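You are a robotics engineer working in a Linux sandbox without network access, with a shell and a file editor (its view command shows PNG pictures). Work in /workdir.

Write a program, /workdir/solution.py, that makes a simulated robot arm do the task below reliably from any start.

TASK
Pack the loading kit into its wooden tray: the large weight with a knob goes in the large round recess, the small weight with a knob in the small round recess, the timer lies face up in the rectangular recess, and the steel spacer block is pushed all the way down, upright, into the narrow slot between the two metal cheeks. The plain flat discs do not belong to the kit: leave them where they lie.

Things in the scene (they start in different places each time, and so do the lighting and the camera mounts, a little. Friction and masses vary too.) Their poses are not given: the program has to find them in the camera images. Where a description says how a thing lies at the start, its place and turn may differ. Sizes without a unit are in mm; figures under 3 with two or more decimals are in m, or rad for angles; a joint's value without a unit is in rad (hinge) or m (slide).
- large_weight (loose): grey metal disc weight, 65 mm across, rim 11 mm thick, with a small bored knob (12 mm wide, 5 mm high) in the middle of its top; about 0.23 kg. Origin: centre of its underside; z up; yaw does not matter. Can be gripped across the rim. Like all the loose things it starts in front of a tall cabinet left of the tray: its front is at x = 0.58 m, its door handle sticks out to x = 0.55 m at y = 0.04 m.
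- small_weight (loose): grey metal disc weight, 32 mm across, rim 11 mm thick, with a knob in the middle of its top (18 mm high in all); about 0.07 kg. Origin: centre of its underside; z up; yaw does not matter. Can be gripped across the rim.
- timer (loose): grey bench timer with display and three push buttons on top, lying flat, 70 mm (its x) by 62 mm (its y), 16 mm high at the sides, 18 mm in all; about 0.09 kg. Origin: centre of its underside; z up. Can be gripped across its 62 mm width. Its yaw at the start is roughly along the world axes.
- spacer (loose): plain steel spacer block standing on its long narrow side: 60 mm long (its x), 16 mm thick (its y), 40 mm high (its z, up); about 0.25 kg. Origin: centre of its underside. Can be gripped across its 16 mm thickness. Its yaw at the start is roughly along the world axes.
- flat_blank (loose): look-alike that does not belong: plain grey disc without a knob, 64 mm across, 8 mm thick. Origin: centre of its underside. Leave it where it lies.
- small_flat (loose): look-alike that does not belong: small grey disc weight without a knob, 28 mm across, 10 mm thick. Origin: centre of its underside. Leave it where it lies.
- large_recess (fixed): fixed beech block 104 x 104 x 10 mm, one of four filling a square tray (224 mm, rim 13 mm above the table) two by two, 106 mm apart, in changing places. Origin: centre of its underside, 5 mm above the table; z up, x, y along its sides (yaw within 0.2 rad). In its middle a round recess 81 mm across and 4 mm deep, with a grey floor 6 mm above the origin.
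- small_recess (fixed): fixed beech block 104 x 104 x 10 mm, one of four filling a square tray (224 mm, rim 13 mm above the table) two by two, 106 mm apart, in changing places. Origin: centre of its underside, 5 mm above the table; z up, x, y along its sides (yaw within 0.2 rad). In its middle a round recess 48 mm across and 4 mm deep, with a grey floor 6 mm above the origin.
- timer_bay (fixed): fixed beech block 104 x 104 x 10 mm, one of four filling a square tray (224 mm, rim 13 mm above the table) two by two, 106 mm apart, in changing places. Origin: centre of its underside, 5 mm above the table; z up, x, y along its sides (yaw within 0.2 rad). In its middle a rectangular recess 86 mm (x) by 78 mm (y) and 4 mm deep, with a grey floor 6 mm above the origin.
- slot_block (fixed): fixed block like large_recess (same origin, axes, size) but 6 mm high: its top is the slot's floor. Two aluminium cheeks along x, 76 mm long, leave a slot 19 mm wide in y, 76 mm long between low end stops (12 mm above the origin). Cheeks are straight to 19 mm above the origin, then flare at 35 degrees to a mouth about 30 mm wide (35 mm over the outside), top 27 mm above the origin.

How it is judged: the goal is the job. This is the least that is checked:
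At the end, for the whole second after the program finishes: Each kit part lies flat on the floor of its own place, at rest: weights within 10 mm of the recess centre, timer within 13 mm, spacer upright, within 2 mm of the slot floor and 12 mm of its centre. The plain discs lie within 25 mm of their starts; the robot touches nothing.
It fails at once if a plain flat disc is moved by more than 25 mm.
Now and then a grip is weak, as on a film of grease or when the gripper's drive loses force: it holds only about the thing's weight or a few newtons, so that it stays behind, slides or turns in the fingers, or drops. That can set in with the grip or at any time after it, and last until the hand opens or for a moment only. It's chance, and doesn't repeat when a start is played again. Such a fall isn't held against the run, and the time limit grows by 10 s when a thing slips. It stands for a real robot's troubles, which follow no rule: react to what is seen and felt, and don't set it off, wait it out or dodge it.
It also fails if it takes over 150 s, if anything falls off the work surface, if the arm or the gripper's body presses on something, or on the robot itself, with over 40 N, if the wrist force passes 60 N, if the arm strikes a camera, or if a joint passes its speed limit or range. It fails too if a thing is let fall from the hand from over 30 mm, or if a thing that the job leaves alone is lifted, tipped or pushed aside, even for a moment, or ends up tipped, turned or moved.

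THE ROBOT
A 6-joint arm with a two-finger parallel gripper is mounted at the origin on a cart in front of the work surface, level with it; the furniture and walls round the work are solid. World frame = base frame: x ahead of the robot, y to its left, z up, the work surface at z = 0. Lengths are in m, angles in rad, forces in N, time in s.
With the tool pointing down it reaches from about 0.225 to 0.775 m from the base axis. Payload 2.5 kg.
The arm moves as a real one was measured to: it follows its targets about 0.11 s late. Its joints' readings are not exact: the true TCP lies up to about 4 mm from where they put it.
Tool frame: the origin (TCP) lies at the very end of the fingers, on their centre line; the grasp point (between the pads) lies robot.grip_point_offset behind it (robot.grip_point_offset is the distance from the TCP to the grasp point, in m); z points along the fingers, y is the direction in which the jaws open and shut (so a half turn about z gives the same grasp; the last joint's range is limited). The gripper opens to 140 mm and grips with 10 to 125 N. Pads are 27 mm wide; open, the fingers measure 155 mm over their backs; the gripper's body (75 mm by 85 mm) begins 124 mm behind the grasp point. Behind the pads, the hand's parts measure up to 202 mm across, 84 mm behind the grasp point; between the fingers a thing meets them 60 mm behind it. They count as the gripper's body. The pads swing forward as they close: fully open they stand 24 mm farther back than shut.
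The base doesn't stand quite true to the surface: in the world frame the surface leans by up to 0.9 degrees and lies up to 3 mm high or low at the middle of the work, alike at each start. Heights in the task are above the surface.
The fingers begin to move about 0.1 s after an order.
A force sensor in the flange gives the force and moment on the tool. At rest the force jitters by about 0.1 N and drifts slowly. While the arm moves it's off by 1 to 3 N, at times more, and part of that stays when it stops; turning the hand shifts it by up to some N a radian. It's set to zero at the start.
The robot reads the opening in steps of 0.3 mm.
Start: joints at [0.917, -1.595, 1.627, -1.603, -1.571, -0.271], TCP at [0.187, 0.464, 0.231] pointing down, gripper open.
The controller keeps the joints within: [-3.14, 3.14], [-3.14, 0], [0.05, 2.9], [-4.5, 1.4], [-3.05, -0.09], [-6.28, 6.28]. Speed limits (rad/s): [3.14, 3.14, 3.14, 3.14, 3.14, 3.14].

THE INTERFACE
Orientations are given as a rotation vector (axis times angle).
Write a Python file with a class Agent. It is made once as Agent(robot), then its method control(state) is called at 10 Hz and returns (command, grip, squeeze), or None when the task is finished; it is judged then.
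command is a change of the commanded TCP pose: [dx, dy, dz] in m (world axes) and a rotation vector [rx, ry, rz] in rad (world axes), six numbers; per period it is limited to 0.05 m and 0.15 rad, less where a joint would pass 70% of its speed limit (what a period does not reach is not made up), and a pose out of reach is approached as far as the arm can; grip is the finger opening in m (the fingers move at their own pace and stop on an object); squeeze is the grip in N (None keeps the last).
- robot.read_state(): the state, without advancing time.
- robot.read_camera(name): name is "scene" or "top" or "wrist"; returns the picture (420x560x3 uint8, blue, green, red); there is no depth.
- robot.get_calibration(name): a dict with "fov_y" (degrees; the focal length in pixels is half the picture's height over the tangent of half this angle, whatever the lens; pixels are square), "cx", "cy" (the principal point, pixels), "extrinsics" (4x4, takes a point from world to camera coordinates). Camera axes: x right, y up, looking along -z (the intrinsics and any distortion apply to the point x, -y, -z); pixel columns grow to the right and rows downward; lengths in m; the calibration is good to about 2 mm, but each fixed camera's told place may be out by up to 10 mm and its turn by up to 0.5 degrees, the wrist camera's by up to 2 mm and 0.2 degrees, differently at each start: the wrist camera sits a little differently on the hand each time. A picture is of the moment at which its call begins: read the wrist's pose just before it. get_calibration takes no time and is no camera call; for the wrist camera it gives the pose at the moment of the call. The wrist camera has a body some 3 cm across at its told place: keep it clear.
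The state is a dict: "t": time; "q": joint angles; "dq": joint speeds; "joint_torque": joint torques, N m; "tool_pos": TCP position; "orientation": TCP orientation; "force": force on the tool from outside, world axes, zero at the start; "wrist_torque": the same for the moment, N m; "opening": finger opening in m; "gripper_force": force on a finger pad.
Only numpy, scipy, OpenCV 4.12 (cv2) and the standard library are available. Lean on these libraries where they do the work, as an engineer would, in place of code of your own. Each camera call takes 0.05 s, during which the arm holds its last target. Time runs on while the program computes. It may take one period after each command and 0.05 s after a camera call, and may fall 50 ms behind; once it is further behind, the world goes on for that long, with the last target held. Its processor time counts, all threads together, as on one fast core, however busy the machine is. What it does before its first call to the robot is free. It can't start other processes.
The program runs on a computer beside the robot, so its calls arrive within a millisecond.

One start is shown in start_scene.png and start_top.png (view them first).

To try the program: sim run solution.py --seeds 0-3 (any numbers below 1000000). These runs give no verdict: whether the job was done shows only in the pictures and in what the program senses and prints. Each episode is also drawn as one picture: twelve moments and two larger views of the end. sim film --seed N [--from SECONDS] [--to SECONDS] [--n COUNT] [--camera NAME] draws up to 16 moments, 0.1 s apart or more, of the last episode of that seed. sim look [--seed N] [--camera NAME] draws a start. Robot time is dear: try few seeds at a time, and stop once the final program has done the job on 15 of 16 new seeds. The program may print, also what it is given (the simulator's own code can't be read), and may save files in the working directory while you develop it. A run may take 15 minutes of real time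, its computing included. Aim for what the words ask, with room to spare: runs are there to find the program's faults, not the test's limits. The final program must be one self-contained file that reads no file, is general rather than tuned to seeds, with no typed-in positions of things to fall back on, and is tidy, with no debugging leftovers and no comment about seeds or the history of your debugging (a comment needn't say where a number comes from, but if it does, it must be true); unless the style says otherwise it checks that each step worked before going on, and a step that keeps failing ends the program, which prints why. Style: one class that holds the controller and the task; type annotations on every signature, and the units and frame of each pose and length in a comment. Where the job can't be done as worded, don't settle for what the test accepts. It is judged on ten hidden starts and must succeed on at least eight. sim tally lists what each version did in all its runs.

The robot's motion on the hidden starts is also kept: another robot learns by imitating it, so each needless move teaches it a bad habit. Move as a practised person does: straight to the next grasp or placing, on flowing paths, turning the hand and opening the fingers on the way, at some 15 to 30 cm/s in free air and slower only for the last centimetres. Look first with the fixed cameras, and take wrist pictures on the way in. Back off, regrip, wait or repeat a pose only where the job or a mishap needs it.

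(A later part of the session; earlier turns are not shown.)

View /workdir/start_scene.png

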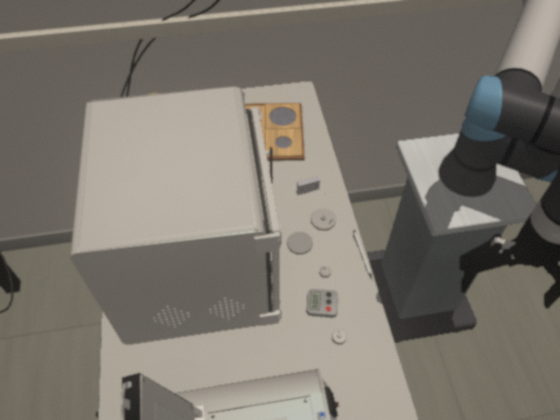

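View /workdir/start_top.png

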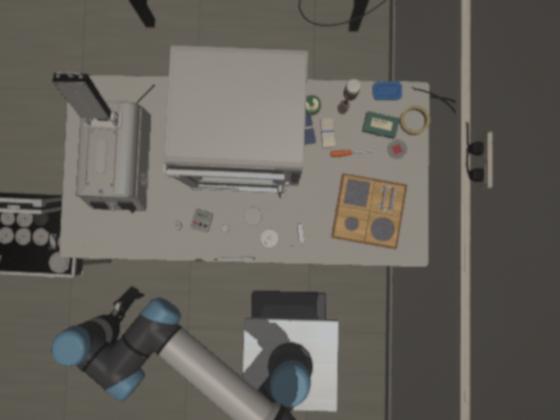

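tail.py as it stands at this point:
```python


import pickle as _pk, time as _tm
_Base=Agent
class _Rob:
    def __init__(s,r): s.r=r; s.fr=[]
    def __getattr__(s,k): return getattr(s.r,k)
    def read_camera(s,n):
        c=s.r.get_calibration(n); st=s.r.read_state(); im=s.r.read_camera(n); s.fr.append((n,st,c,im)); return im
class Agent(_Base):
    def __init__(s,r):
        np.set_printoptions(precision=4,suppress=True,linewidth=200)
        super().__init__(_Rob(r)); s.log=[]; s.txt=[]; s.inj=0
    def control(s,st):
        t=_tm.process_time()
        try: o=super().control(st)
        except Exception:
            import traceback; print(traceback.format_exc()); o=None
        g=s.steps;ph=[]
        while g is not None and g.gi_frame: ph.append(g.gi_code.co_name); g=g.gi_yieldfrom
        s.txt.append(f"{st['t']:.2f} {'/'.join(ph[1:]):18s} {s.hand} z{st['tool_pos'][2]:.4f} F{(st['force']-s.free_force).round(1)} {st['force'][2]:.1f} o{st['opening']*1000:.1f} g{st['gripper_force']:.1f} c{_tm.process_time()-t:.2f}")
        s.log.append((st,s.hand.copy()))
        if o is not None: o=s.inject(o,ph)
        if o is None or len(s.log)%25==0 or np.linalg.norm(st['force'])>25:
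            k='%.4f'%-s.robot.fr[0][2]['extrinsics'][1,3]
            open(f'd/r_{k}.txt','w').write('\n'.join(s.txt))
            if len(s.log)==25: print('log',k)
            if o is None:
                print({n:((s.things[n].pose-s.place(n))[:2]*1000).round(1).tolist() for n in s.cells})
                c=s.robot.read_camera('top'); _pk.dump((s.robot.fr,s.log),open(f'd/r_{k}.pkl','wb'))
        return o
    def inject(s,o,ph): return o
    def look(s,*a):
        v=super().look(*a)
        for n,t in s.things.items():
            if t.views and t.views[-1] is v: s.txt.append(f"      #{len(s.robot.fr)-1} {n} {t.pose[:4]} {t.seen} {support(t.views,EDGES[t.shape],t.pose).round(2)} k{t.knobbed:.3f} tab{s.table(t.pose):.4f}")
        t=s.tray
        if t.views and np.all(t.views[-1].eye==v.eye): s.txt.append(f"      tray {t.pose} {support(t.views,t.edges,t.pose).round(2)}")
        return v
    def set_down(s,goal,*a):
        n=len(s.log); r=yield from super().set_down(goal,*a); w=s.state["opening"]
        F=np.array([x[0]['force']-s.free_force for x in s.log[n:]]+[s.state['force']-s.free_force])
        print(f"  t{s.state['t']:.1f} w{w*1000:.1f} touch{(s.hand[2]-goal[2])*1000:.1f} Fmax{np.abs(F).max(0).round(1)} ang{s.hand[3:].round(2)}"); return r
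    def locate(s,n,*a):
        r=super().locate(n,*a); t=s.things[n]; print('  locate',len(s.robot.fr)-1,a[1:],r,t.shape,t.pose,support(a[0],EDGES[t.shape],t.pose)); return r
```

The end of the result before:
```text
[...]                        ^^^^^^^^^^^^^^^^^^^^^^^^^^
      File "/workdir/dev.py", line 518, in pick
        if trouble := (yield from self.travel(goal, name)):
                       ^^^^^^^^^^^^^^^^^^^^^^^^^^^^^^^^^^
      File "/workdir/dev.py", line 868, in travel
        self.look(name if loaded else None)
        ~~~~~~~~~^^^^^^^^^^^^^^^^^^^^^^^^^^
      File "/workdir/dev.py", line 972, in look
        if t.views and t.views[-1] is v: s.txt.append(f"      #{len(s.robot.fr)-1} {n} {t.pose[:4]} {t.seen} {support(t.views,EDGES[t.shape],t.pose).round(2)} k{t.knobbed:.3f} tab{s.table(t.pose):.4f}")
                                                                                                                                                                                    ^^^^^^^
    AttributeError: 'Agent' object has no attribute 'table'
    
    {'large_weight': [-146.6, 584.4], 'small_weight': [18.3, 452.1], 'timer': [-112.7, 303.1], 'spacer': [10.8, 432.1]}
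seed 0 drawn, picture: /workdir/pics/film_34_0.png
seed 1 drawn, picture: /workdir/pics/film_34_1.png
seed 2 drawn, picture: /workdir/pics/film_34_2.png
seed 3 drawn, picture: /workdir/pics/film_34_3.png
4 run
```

```bash
cd /workdir; sed -i 's/ tab{s.table(t.pose):.4f}//; s/ang{s.hand\[3:\].round(2)}/hand{s.hand.round(2)}/' tail.py; cat solution.py tail.py > dev.py; sim run dev.py --seeds 0-1
```

```text
seed 0: ran (26.87 s, 0.33 s of it while the program computed)
  peaks (forces smoothed over 0.04 s; joint_speed as a share of its limit): {'wrist_N': 28.18, 'joint_speed': 0.47}
  printed:
    log 0.5070
      t7.6 w60.3 touch4.1 Fmax[ 4.3  6.1 28.2] hand[ 0.44 -0.31  0.02  2.95  0.  ]
      t13.8 w59.7 touch-0.3 Fmax[2.4 1.  6.7] hand[ 0.57 -0.23  0.01  3.14  0.  ]
      t19.7 w29.2 touch-0.8 Fmax[0.8 1.3 6.7] hand[ 0.55 -0.33  0.01  3.14  0.24]
      t24.6 w14.9 touch-0.1 Fmax[ 2.1  1.2 11.1] hand[ 0.46 -0.21  0.03  2.95  0.  ]
    All four parts were seen in their places.
    {'large_weight': [0.1, 0.3], 'small_weight': [-0.4, 0.0], 'timer': [0.0, -0.0], 'spacer': [0.3, -0.2]}
seed 1: ran (29.13 s, 0.28 s of it while the program computed)
  peaks (forces smoothed over 0.04 s; joint_speed as a share of its limit): {'wrist_N': 10.37, 'joint_speed': 0.45}
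  printed:
    log 0.4684
      t7.4 w14.9 touch-0.4 Fmax[1.  0.8 5.2] hand[ 0.61 -0.25  0.03  3.32  0.  ]
      t15.0 w29.2 touch-0.4 Fmax[2.2 1.5 8. ] hand[ 0.59 -0.14  0.01  3.14  0.  ]
      t21.3 w61.0 touch-0.6 Fmax[ 1.4  1.6 10.4] hand[ 0.5  -0.27  0.01  3.32  0.  ]
      t26.8 w60.3 touch-0.0 Fmax[ 2.5  0.8 10.2] hand[ 0.49 -0.16  0.01  2.99  0.06]
    All four parts were seen in their places.
    {'large_weight': [0.2, 0.9], 'small_weight': [0.6, -0.2], 'timer': [0.0, 0.3], 'spacer': [1.0, 0.3]}
seed 0 drawn, picture: /workdir/pics/film_36_0.png
seed 1 drawn, picture: /workdir/pics/film_36_1.png
2 run
```

```bash
cd /workdir; grep -v '^ ' d/r_0.5070.txt | sed -n '25,76p'; grep '^ ' d/r_0.5070.txt | cut -c1-130; sed -n '/^22\./,$p' d/r_0.4684.txt | grep -v '^ '
```

View /workdir/pics/film_36_0.png

```text
2.98 pack/pick          [0.4919 0.3774 0.0035 3.3268 0.    ] z0.0058 F[0.  0.  0.2] -0.5 o77.0 g0.0 c0.00
3.08 pack/pick          [0.4919 0.3774 0.0035 3.3268 0.    ] z0.0038 F[0.6 0.3 0. ] -0.6 o77.0 g0.0 c0.00
3.17 pack/travel        [0.4919 0.3774 0.012  3.3268 0.    ] z0.0038 F[ 0.6  0.4 -0.1] -0.9 o61.0 g21.0 c0.00
3.27 pack/travel        [0.4919 0.3774 0.0289 3.3268 0.    ] z0.0050 F[-0.3 -0.1 -0.7] -2.2 o61.0 g21.0 c0.00
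3.38 pack/travel        [0.4912 0.369  0.045  3.3051 0.    ] z0.0134 F[-0.6 -0.6 -0.8] -3.2 o61.0 g21.0 c0.00
3.48 pack/travel        [0.4898 0.3521 0.0572 3.2844 0.    ] z0.0285 F[-0.1  0.9  0.3] -1.8 o61.0 g21.0 c0.00
3.58 pack/travel        [0.4877 0.3269 0.0655 3.2643 0.    ] z0.0440 F[0.1 0.2 0.3] -1.4 o61.0 g21.0 c0.00
3.67 pack/travel        [0.4852 0.297  0.0699 3.2443 0.    ] z0.0562 F[-0.6  0.4  0.4] -0.9 o61.0 g21.0 c0.00
3.77 pack/travel        [0.4827 0.2671 0.0702 3.2243 0.    ] z0.0647 F[ 0.4 -0.5  0.6] -0.1 o61.0 g21.0 c0.00
3.88 pack/travel        [0.4802 0.2372 0.0702 3.2043 0.    ] z0.0691 F[0.5 0.4 0.1] -0.6 o61.0 g21.0 c0.00
3.98 pack/travel        [0.4777 0.2073 0.0702 3.1843 0.    ] z0.0702 F[-0.3 -0.3 -0.4] -1.5 o61.0 g21.0 c0.00
4.08 pack/travel        [0.4752 0.1774 0.0702 3.1643 0.    ] z0.0703 F[ 0.2 -0.3  0.3] -0.4 o61.0 g21.0 c0.00
4.17 pack/travel        [0.4727 0.1475 0.0702 3.1443 0.    ] z0.0703 F[-0.2 -0.4 -0.2] -1.2 o61.0 g21.0 c0.00
4.28 pack/travel        [0.4702 0.1176 0.0702 3.1243 0.    ] z0.0703 F[0.  0.5 0.2] -0.5 o61.0 g21.0 c0.00
4.38 pack/travel        [0.4677 0.0877 0.0702 3.1043 0.    ] z0.0702 F[-0.7  1.  -0.1] -1.0 o61.0 g21.0 c0.00
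4.47 pack/travel        [0.4652 0.0578 0.0702 3.0843 0.    ] z0.0702 F[ 0.4  0.5 -0.7] -2.3 o61.0 g21.0 c0.00
4.58 pack/travel        [0.4627 0.0279 0.0702 3.0643 0.    ] z0.0702 F[-0.  -0.1 -0.4] -2.3 o61.0 g21.0 c0.00
4.67 pack/travel        [ 0.4602 -0.002   0.0702  3.0443  0.    ] z0.0702 F[-0.1 -0.6  0.3] -1.4 o61.0 g21.0 c0.00
4.78 pack/travel        [ 0.4577 -0.0319  0.0702  3.0243  0.    ] z0.0702 F[-0.5 -0.5  0.4] -1.0 o61.0 g21.0 c0.00
4.88 pack/travel        [ 0.4552 -0.0618  0.0702  3.0043  0.    ] z0.0702 F[ 0.2  0.1 -0.2] -1.7 o61.0 g21.0 c0.00
4.97 pack/travel        [ 0.4527 -0.0917  0.0702  2.9843  0.    ] z0.0702 F[ 0.1  0.  -0.1] -1.8 o61.0 g21.0 c0.00
5.08 pack/travel        [ 0.4502 -0.1215  0.0702  2.9643  0.    ] z0.0702 F[-0.  -0.1 -0.5] -2.6 o61.0 g21.0 c0.00
5.17 pack/travel        [ 0.4477 -0.1514  0.0702  2.9443  0.    ] z0.0701 F[-0.4 -0.4  0. ] -2.0 o61.0 g21.0 c0.03
5.33 pack/travel        [ 0.4451 -0.1813  0.0702  2.9411  0.    ] z0.0701 F[ 0.   2.  -0.5] -3.1 o61.0 g21.0 c0.00
5.42 pack/travel        [ 0.4426 -0.2112  0.0635  2.9411  0.    ] z0.0702 F[-0.   0.1  0.3] -1.9 o61.0 g20.9 c0.00
5.53 pack/travel        [ 0.4401 -0.2411  0.061   2.9411  0.    ] z0.0690 F[ 0.2 -0.4  1.5] 0.8 o61.4 g10.0 c0.00
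5.62 pack/travel        [ 0.4408 -0.2681  0.061   2.951   0.    ] z0.0643 F[-0.2  0.5 -0.8] -2.4 o60.3 g28.2 c0.04
5.78 pack/travel        [ 0.441  -0.2886  0.061   2.951   0.    ] z0.0611 F[0.  0.3 0.1] -1.4 o60.3 g28.2 c0.00
5.88 pack/travel        [ 0.4409 -0.3026  0.061   2.9504  0.    ] z0.0611 F[ 0.5 -1.   0.4] -0.7 o60.3 g28.2 c0.02
6.03 pack/travel        [ 0.4409 -0.31    0.0526  2.9504  0.    ] z0.0609 F[-0.2  0.9  0.1] -0.9 o60.3 g28.2 c0.00
6.12 pack/travel        [ 0.4409 -0.3106  0.0379  2.9504  0.    ] z0.0594 F[ 0.  -0.5  0.3] -0.4 o60.3 g28.2 c0.00
6.22 pack/travel        [ 0.4409 -0.3106  0.0271  2.9504  0.    ] z0.0512 F[-0.3 -1.2  0.1] -0.4 o60.3 g28.2 c0.00
6.33 pack/travel        [ 0.4409 -0.3106  0.0203  2.9504  0.    ] z0.0385 F[-0.2  0.2  0.1] -0.3 o60.3 g28.2 c0.00
6.42 pack/set_down/set_down [ 0.4409 -0.3106  0.016   2.9504  0.    ] z0.0279 F[-0.3  0.3 -0.8] -2.1 o60.3 g28.2 c0.00
6.53 pack/set_down/set_down [ 0.4409 -0.3106  0.0143  2.9504  0.    ] z0.0208 F[ 0.3 -0.3 -0.5] -1.7 o60.3 g28.2 c0.00
6.62 pack/set_down/set_down [ 0.4409 -0.3106  0.0136  2.9504  0.    ] z0.0165 F[0.2 0.6 0.1] -1.2 o60.3 g28.2 c0.00
6.72 pack/set_down/set_down [ 0.4407 -0.3102  0.014   2.9504  0.    ] z0.0153 F[-3.6  5.8 26. ] 24.8 o60.3 g30.1 c0.00
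6.83 pack/set_down/set_down [ 0.4404 -0.3099  0.0145  2.9504  0.    ] z0.0153 F[-4.3  6.1 28.2] 27.0 o60.3 g30.3 c0.00
6.92 pack/set_down/set_down [ 0.4404 -0.3099  0.0147  2.9504  0.    ] z0.0155 F[-0.2  2.5 18. ] 16.7 o60.3 g29.6 c0.00
7.03 pack/set_down/set_down [ 0.4404 -0.3099  0.0146  2.9504  0.    ] z0.0156 F[ 3.2 -0.9 10.5] 9.2 o60.3 g29.0 c0.00
7.12 pack/set_down/set_down [ 0.4404 -0.3099  0.0146  2.9504  0.    ] z0.0156 F[ 2.7 -1.3 10.1] 8.8 o60.3 g29.0 c0.00
7.22 pack/set_down/set_down [ 0.4404 -0.3099  0.0145  2.9504  0.    ] z0.0156 F[ 2.7 -0.8 10.7] 9.5 o60.3 g29.0 c0.00
7.33 pack/set_down/set_down [ 0.4404 -0.3099  0.0145  2.9504  0.    ] z0.0156 F[ 2.8 -0.5 11.6] 10.3 o60.3 g29.1 c0.00
7.42 pack/set_down/set_down [ 0.4404 -0.3099  0.0145  2.9504  0.    ] z0.0156 F[ 2.3 -0.5 11.5] 10.3 o60.3 g29.1 c0.00
7.53 pack/set_down/set_down [ 0.4412 -0.3107  0.0158  2.9504  0.    ] z0.0156 F[ 2.4 -0.5 12. ] 10.7 o60.3 g29.1 c0.00
7.62 pack/release       [ 0.4412 -0.3107  0.0158  2.9504  0.    ] z0.0157 F[1.7 0.2 7.1] 5.9 o60.3 g28.8 c0.00
7.72 pack/release       [ 0.4412 -0.3107  0.0158  2.9504  0.    ] z0.0159 F[0.5 0.9 2.9] 1.6 o60.3 g28.4 c0.00
7.83 pack/rise          [ 0.4412 -0.3107  0.0242  2.9504  0.    ] z0.0158 F[0.8 1.2 0.8] -0.5 o76.6 g0.0 c0.00
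7.92 pack/rise          [ 0.4412 -0.3107  0.0411  2.9504  0.    ] z0.0173 F[ 0.9  1.5 -0.1] -1.3 o77.0 g0.0 c0.00
8.03 pack/rise          [ 0.4412 -0.3107  0.0611  2.9504  0.    ] z0.0258 F[ 0.8  0.7 -1.1] -2.4 o77.0 g0.0 c0.00
8.12 pack/rise          [ 0.4412 -0.3107  0.0811  2.9504  0.    ] z0.0416 F[-0.1  0.7  0.7] -0.6 o77.0 g0.0 c0.00
8.22 pack/pick/travel   [ 0.4419 -0.3023  0.0928  2.9704  0.    ] z0.0609 F[0.  0.4 0.8] 0.4 o77.0 g0.0 c0.06
      #2 timer [0.49   0.377  0.0013 0.1837] True [0.87] k0.000
      #3 flat_blank [0.4262 0.3054 0.0013 0.    ] True [0.75] k0.002
      #4 timer [0.4919 0.3774 0.0013 0.1852] True [0.55 0.73] k0.000
      #4 flat_blank [ 0.4263  0.3064  0.0013 -0.    ] True [0.62 0.51] k0.002
      #5 large_weight [0.4744 0.1008 0.0001 0.    ] True [0.76] k0.007
      #5 spacer [ 0.4218 -0.085   0.      0.12  ] False [0.2] k0.000
      #5 small_weight [ 0.5272  0.046  -0.0004 -0.    ] True [0.76] k0.240
      #6 spacer [ 0.4279 -0.0847 -0.0005  0.1542] True [0.33 0.8 ] k0.000
      tray [ 0.5032 -0.2687 -0.0017 -0.1906  0.      0.    ] [0.4]
      #7 spacer [ 0.4278 -0.0847 -0.0005  0.1491] True [0.35 0.79 0.78] k0.000
      tray [ 0.503  -0.2686 -0.0017 -0.1912  0.      0.    ] [0.39 0.36]
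      #8 timer [ 0.4415 -0.3106  0.0094 -0.1744] True [0.7] kinf
      tray [ 0.5029 -0.2685 -0.0017 -0.1908  0.      0.    ] [0.39 0.36 0.56]
      #9 spacer [ 0.4278 -0.0846 -0.0005  0.1494] True [0.32 0.82 0.77 0.8 ] k0.000
      tray [ 0.5028 -0.2684 -0.0017 -0.1905  0.      0.    ] [0.36 0.56 0.56]
      #10 large_weight [0.4744 0.101  0.0001 0.    ] True [0.76 0.81] k0.007
      #10 spacer [ 0.4278 -0.0845 -0.0005  0.1477] True [0.82 0.75 0.83 0.66] k0.000
      #10 small_weight [ 0.5272  0.0461 -0.0004 -0.    ] True [0.74 0.8 ] k0.288
      tray [ 0.5031 -0.2684 -0.0017 -0.1899  0.      0.    ] [0.54 0.57 0.4 ]
      #11 large_weight [0.4744 0.1012 0.0001 0.    ] True [0.74 0.81 0.66] k0.186
      #11 spacer [ 0.4278 -0.0846 -0.0005  0.1467] True [0.78 0.79 0.62 0.67] k0.000
      #11 small_weight [ 0.5274  0.046  -0.0004 -0.    ] True [0.74 0.75 0.79] k0.277
      #11 small_flat [ 0.4808  0.225   0.0006 -0.    ] True [0.71] k-0.251
      #12 spacer [ 0.4284 -0.0847 -0.0005  0.1484] True [0.71 0.56 0.77 0.84] k0.000
      #12 small_weight [ 0.5275  0.046  -0.0004  0.    ] True [0.73 0.75 0.8  0.61] k0.207
      #13 spacer [ 0.4286 -0.0848 -0.0005  0.1498] True [0.56 0.8  0.86 0.71] k0.000
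      #13 small_weight [ 0.5274  0.0461 -0.0004  0.    ] True [0.76 0.78 0.61 0.49] k0.132
      tray [ 0.5033 -0.2684 -0.0017 -0.1891  0.      0.    ] [0.56 0.43 0.52]
      #14 large_weight [ 0.5655 -0.226   0.0092  0.    ] True [0.49] kinf
      #14 spacer [ 0.4286 -0.0849 -0.0005  0.1473] True [0.81 0.88 0.7  0.53] k0.000
      tray [ 0.5032 -0.2687 -0.0017 -0.1884  0.      0.    ] [0.42 0.51 0.52]
      #15 spacer [ 0.4274 -0.0848 -0.0005  0.1472] True [0.68 0.76 0.5  0.72] k0.000
      #15 small_weight [ 0.527   0.0462 -0.0004 -0.    ] True [0.68 0.57 0.56 0.76] k0.155
      tray [ 0.5031 -0.2687 -0.0017 -0.189   0.      0.    ] [0.51 0.53 0.64]
      #16 spacer [ 0.4275 -0.0848 -0.0005  0.1438] True [0.74 0.51 0.7  0.63] k0.000
      #16 small_weight [ 0.5271  0.0462 -0.0004 -0.    ] True [0.57 0.54 0.76 0.75] k0.245
      #16 small_flat [0.4807 0.2251 0.0006 0.    ] True [0.72 0.56] k-0.285
      #17 spacer [ 0.4282 -0.0847 -0.0005  0.1385] True [0.53 0.7  0.72 0.77] k0.000
      tray [ 0.5032 -0.2688 -0.0017 -0.1902  0.      0.    ] [0.53 0.64 0.41]
      tray [ 0.5031 -0.2688 -0.0017 -0.1914  0.      0.    ] [0.63 0.41 0.57]
      #19 small_weight [ 0.5452 -0.3304  0.0089 -0.    ] True [0.63] kinf
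      tray [ 0.5027 -0.2687 -0.0017 -0.192   0.      0.    ] [0.38 0.61 0.6 ]
      #20 spacer [ 0.4283 -0.0845 -0.0005  0.1456] True [0.77 0.67 0.82 0.75] k0.000
      tray [ 0.5027 -0.2686 -0.0017 -0.191   0.      0.    ] [0.61 0.61 0.69]
      #21 spacer [ 0.4283 -0.0844 -0.0005  0.1436] True [0.65 0.81 0.73 0.58] k0.000
      tray [ 0.5029 -0.2684 -0.0017 -0.1898  0.      0.    ] [0.58 0.7  0.36]
      tray [ 0.5033 -0.2683 -0.0017 -0.1893  0.      0.    ] [0.66 0.42 0.35]
      #23 spacer [ 0.4616 -0.2066  0.0098 -0.1885] True [0.63] kinf
      tray [ 0.5034 -0.2684 -0.0017 -0.1888  0.      0.    ] [0.42 0.36 0.44]
22.08 pack/pick/travel   [ 0.4965 -0.2434  0.0936  3.2527  0.0126] z0.0772 F[ 0.5 -0.5  0.2] -0.7 o77.0 g0.0 c0.00
22.18 pack/pick/travel   [ 0.4896 -0.2191  0.0949  3.2218  0.0183] z0.0867 F[ 0.  -0.1  0.6] 0.3 o80.0 g0.0 c0.00
22.28 pack/pick/travel   [ 0.4833 -0.1897  0.0906  3.1924  0.0236] z0.0927 F[ 0.3 -0.6  1. ] 1.7 o80.0 g0.0 c0.00
22.38 pack/pick/travel   [ 0.479  -0.16    0.0903  3.1641  0.0287] z0.0939 F[-0.2 -0.2  0.1] 0.9 o80.0 g0.0 c0.00
22.48 pack/pick/travel   [ 0.4767 -0.1301  0.0855  3.1369  0.0336] z0.0914 F[-0.2 -0.2 -0.2] 0.5 o80.0 g0.0 c0.03
22.63 pack/pick/travel   [ 0.4763 -0.1001  0.085   3.1109  0.0384] z0.0897 F[-0.1 -0.9  0.3] 1.2 o80.0 g0.0 c0.00
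22.73 pack/pick/travel   [ 0.4776 -0.0702  0.085   3.0862  0.0428] z0.0864 F[ 0.2 -0.2 -0.7] -0.4 o80.0 g0.0 c0.00
22.83 pack/pick/travel   [ 0.4805 -0.0403  0.085   3.063   0.0471] z0.0852 F[0.2 1.3 0.1] 0.5 o80.0 g0.0 c0.00
22.93 pack/pick/travel   [ 0.4848 -0.0106  0.085   3.0414  0.051 ] z0.0851 F[0.4 0.7 0.5] 1.4 o80.0 g0.0 c0.04
23.08 pack/pick/travel   [0.4904 0.0189 0.0802 3.0217 0.0545] z0.0851 F[ 0.1 -0.1 -0.9] -0.8 o80.0 g0.0 c0.00
23.18 pack/pick/travel   [0.4966 0.045  0.072  3.002  0.0581] z0.0841 F[0.3 0.  0.4] 0.9 o80.0 g0.0 c0.00
23.28 pack/pick/travel   [0.5015 0.0648 0.0629 2.9916 0.06  ] z0.0796 F[-0.7  0.5  0.7] 1.8 o80.0 g0.0 c0.00
23.38 pack/pick/travel   [0.5049 0.0782 0.0541 2.9916 0.06  ] z0.0720 F[ 0.1  0.2 -0.1] 1.0 o80.0 g0.0 c0.03
23.53 pack/pick/travel   [0.5067 0.0853 0.0369 2.9916 0.06  ] z0.0619 F[ 0.1 -0.6 -0.5] 0.2 o80.0 g0.0 c0.00
23.63 pack/pick/travel   [0.5068 0.0857 0.0221 2.9916 0.06  ] z0.0526 F[-0.3 -0.1  0.3] 1.1 o80.0 g0.0 c0.00
23.73 pack/pick/travel   [0.5068 0.0857 0.0111 2.9916 0.06  ] z0.0374 F[-0.3  0.2 -0.7] -0.6 o80.0 g0.0 c0.00
23.83 pack/pick/travel   [0.5068 0.0857 0.0041 2.9916 0.06  ] z0.0230 F[ 0.7 -0.4 -0. ] 0.1 o80.0 g0.0 c0.00
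23.93 pack/pick/travel   [0.5068 0.0857 0.0012 2.9916 0.06  ] z0.0120 F[ 0.1  0.1 -0.3] -0.5 o80.0 g0.0 c0.00
24.03 pack/pick          [0.5068 0.0857 0.0012 2.9916 0.06  ] z0.0050 F[ 0.1  0.1 -0.1] -0.5 o80.0 g0.0 c0.00
24.13 pack/pick          [0.5068 0.0857 0.0012 2.9916 0.06  ] z0.0019 F[-0.9 -0.2  0.5] 0.1 o80.0 g0.0 c0.00
24.23 pack/travel        [0.5068 0.0857 0.0097 2.9916 0.06  ] z0.0014 F[-0.8 -0.1  5.1] 9.8 o60.7 g19.5 c0.00
24.33 pack/travel        [0.5068 0.0857 0.0254 2.9916 0.06  ] z0.0028 F[ 0.1 -0.3 -3.7] -2.7 o60.3 g20.3 c0.00
24.43 pack/travel        [0.5044 0.0776 0.0373 2.9916 0.06  ] z0.0109 F[-0.1 -0.1 -2.2] -3.4 o60.3 g20.3 c0.00
24.53 pack/travel        [0.4997 0.0614 0.0452 2.9916 0.06  ] z0.0244 F[ 0.6  0.8 -0.6] -2.4 o60.3 g20.4 c0.00
24.63 pack/travel        [0.493  0.0369 0.0492 2.9916 0.06  ] z0.0362 F[ 0.   0.5 -0.4] -2.6 o60.3 g20.4 c0.00
24.73 pack/travel        [0.4862 0.0077 0.0493 2.9916 0.06  ] z0.0442 F[0.6 0.5 0.2] -1.7 o60.3 g20.4 c0.00
24.83 pack/travel        [ 0.4806 -0.0217  0.0493  2.9916  0.06  ] z0.0483 F[-0.2 -0.1 -0.1] -2.1 o60.3 g20.4 c0.00
24.93 pack/travel        [ 0.4768 -0.0515  0.0493  2.9916  0.06  ] z0.0491 F[ 0.1 -0.3 -0.1] -2.3 o60.3 g20.3 c0.02
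25.08 pack/travel        [ 0.4752 -0.0815  0.0493  2.9916  0.06  ] z0.0493 F[0.4 1.  0.7] -0.8 o60.3 g20.4 c0.00
25.18 pack/travel        [ 0.4767 -0.111   0.0493  2.9916  0.06  ] z0.0492 F[-0.4 -0.5 -0.2] -2.0 o60.3 g20.4 c0.00
25.28 pack/travel        [ 0.4802 -0.1339  0.0493  2.9916  0.06  ] z0.0492 F[-0.2 -0.6  0.2] -1.4 o60.3 g20.4 c0.00
25.38 pack/travel        [ 0.4829 -0.1504  0.0493  2.9916  0.06  ] z0.0492 F[-0.9 -0.5 -0.2] -2.1 o60.3 g20.4 c0.02
25.53 pack/travel        [ 0.4846 -0.1605  0.0466  2.9916  0.06  ] z0.0491 F[ 0.3  0.  -0.6] -3.0 o60.3 g20.4 c0.00
25.63 pack/travel        [ 0.4851 -0.1633  0.0354  2.9916  0.06  ] z0.0487 F[ 0.1 -0.9  0.4] -1.6 o60.3 g20.4 c0.00
25.73 pack/travel        [ 0.4851 -0.1633  0.0253  2.9916  0.06  ] z0.0448 F[ 0.5 -0.7  0.7] -0.5 o60.3 g20.4 c0.00
25.83 pack/travel        [ 0.4851 -0.1633  0.019   2.9916  0.06  ] z0.0353 F[0.  0.5 0.3] -0.8 o60.3 g20.4 c0.00
25.93 pack/set_down/set_down [ 0.4851 -0.1633  0.0152  2.9916  0.06  ] z0.0259 F[ 0.1  0.5 -0.3] -1.7 o60.3 g20.4 c0.00
26.03 pack/set_down/set_down [ 0.4851 -0.1633  0.0137  2.9916  0.06  ] z0.0195 F[-0.2 -0.8 -0.4] -1.8 o60.3 g20.4 c0.00
26.13 pack/set_down/set_down [ 0.4851 -0.1633  0.0131  2.9916  0.06  ] z0.0156 F[-1.4 -0.3 -1.4] -2.7 o60.3 g20.4 c0.00
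26.23 pack/set_down/set_down [ 0.4851 -0.1633  0.0125  2.9916  0.06  ] z0.0138 F[-0.2  0.1 -1. ] -2.3 o60.3 g20.4 c0.00
26.33 pack/set_down/set_down [ 0.4851 -0.1633  0.0119  2.9916  0.06  ] z0.0130 F[-0.   0.3 -0.5] -1.8 o60.3 g20.4 c0.00
26.43 pack/set_down/set_down [ 0.4851 -0.1633  0.0113  2.9916  0.06  ] z0.0124 F[-0.5 -0.3 -0.8] -2.2 o60.3 g20.4 c0.00
26.53 pack/set_down/set_down [ 0.4851 -0.1633  0.0107  2.9916  0.06  ] z0.0118 F[-0.9 -0.4 -0.9] -2.2 o60.3 g20.4 c0.00
26.63 pack/set_down/set_down [ 0.4851 -0.1633  0.0101  2.9916  0.06  ] z0.0112 F[-1.5  0.4  2.5] 1.2 o60.3 g20.7 c0.00
26.73 pack/set_down/set_down [ 0.4853 -0.1634  0.0112  2.9916  0.06  ] z0.0110 F[-2.5  0.8 10.2] 8.9 o60.3 g21.5 c0.00
26.83 pack/release       [ 0.4853 -0.1634  0.0112  2.9916  0.06  ] z0.0110 F[-2.   0.8  9.1] 7.7 o60.3 g21.3 c0.00
26.93 pack/release       [ 0.4853 -0.1634  0.0112  2.9916  0.06  ] z0.0112 F[-0.1 -0.4  1.6] 0.2 o60.3 g20.6 c0.00
27.03 pack/rise          [ 0.4853 -0.1634  0.0196  2.9916  0.06  ] z0.0112 F[-0.6  0.1  1.4] 0.1 o79.3 g0.0 c0.00
27.13 pack/rise          [ 0.4853 -0.1634  0.0365  2.9916  0.06  ] z0.0127 F[-0.4 -0.7  0.3] -1.1 o80.0 g0.0 c0.00
27.23 pack/rise          [ 0.4853 -0.1634  0.0565  2.9916  0.06  ] z0.0212 F[-0.5  0.4  0.3] -1.1 o80.0 g0.0 c0.00
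27.33 pack/rise          [ 0.4853 -0.1634  0.0765  2.9916  0.06  ] z0.0370 F[-0.   0.1  0.7] -0.6 o80.0 g0.0 c0.00
27.43                    [ 0.4853 -0.1634  0.0881  2.9916  0.06  ] z0.0563 F[-1.1  0.2  0.8] -0.5 o80.0 g0.0 c0.03
27.58                    [ 0.4853 -0.1634  0.0912  2.9916  0.06  ] z0.0774 F[-1.1  0.7  1.1] -0.3 o80.0 g0.0 c0.00
27.68                    [ 0.4853 -0.1634  0.0912  2.9916  0.06  ] z0.0865 F[-0.4 -0.5  3. ] 1.6 o80.0 g0.0 c0.00
27.78                    [ 0.4853 -0.1634  0.0912  2.9916  0.06  ] z0.0904 F[-0.8  0.5  2.1] 0.8 o80.0 g0.0 c0.00
```

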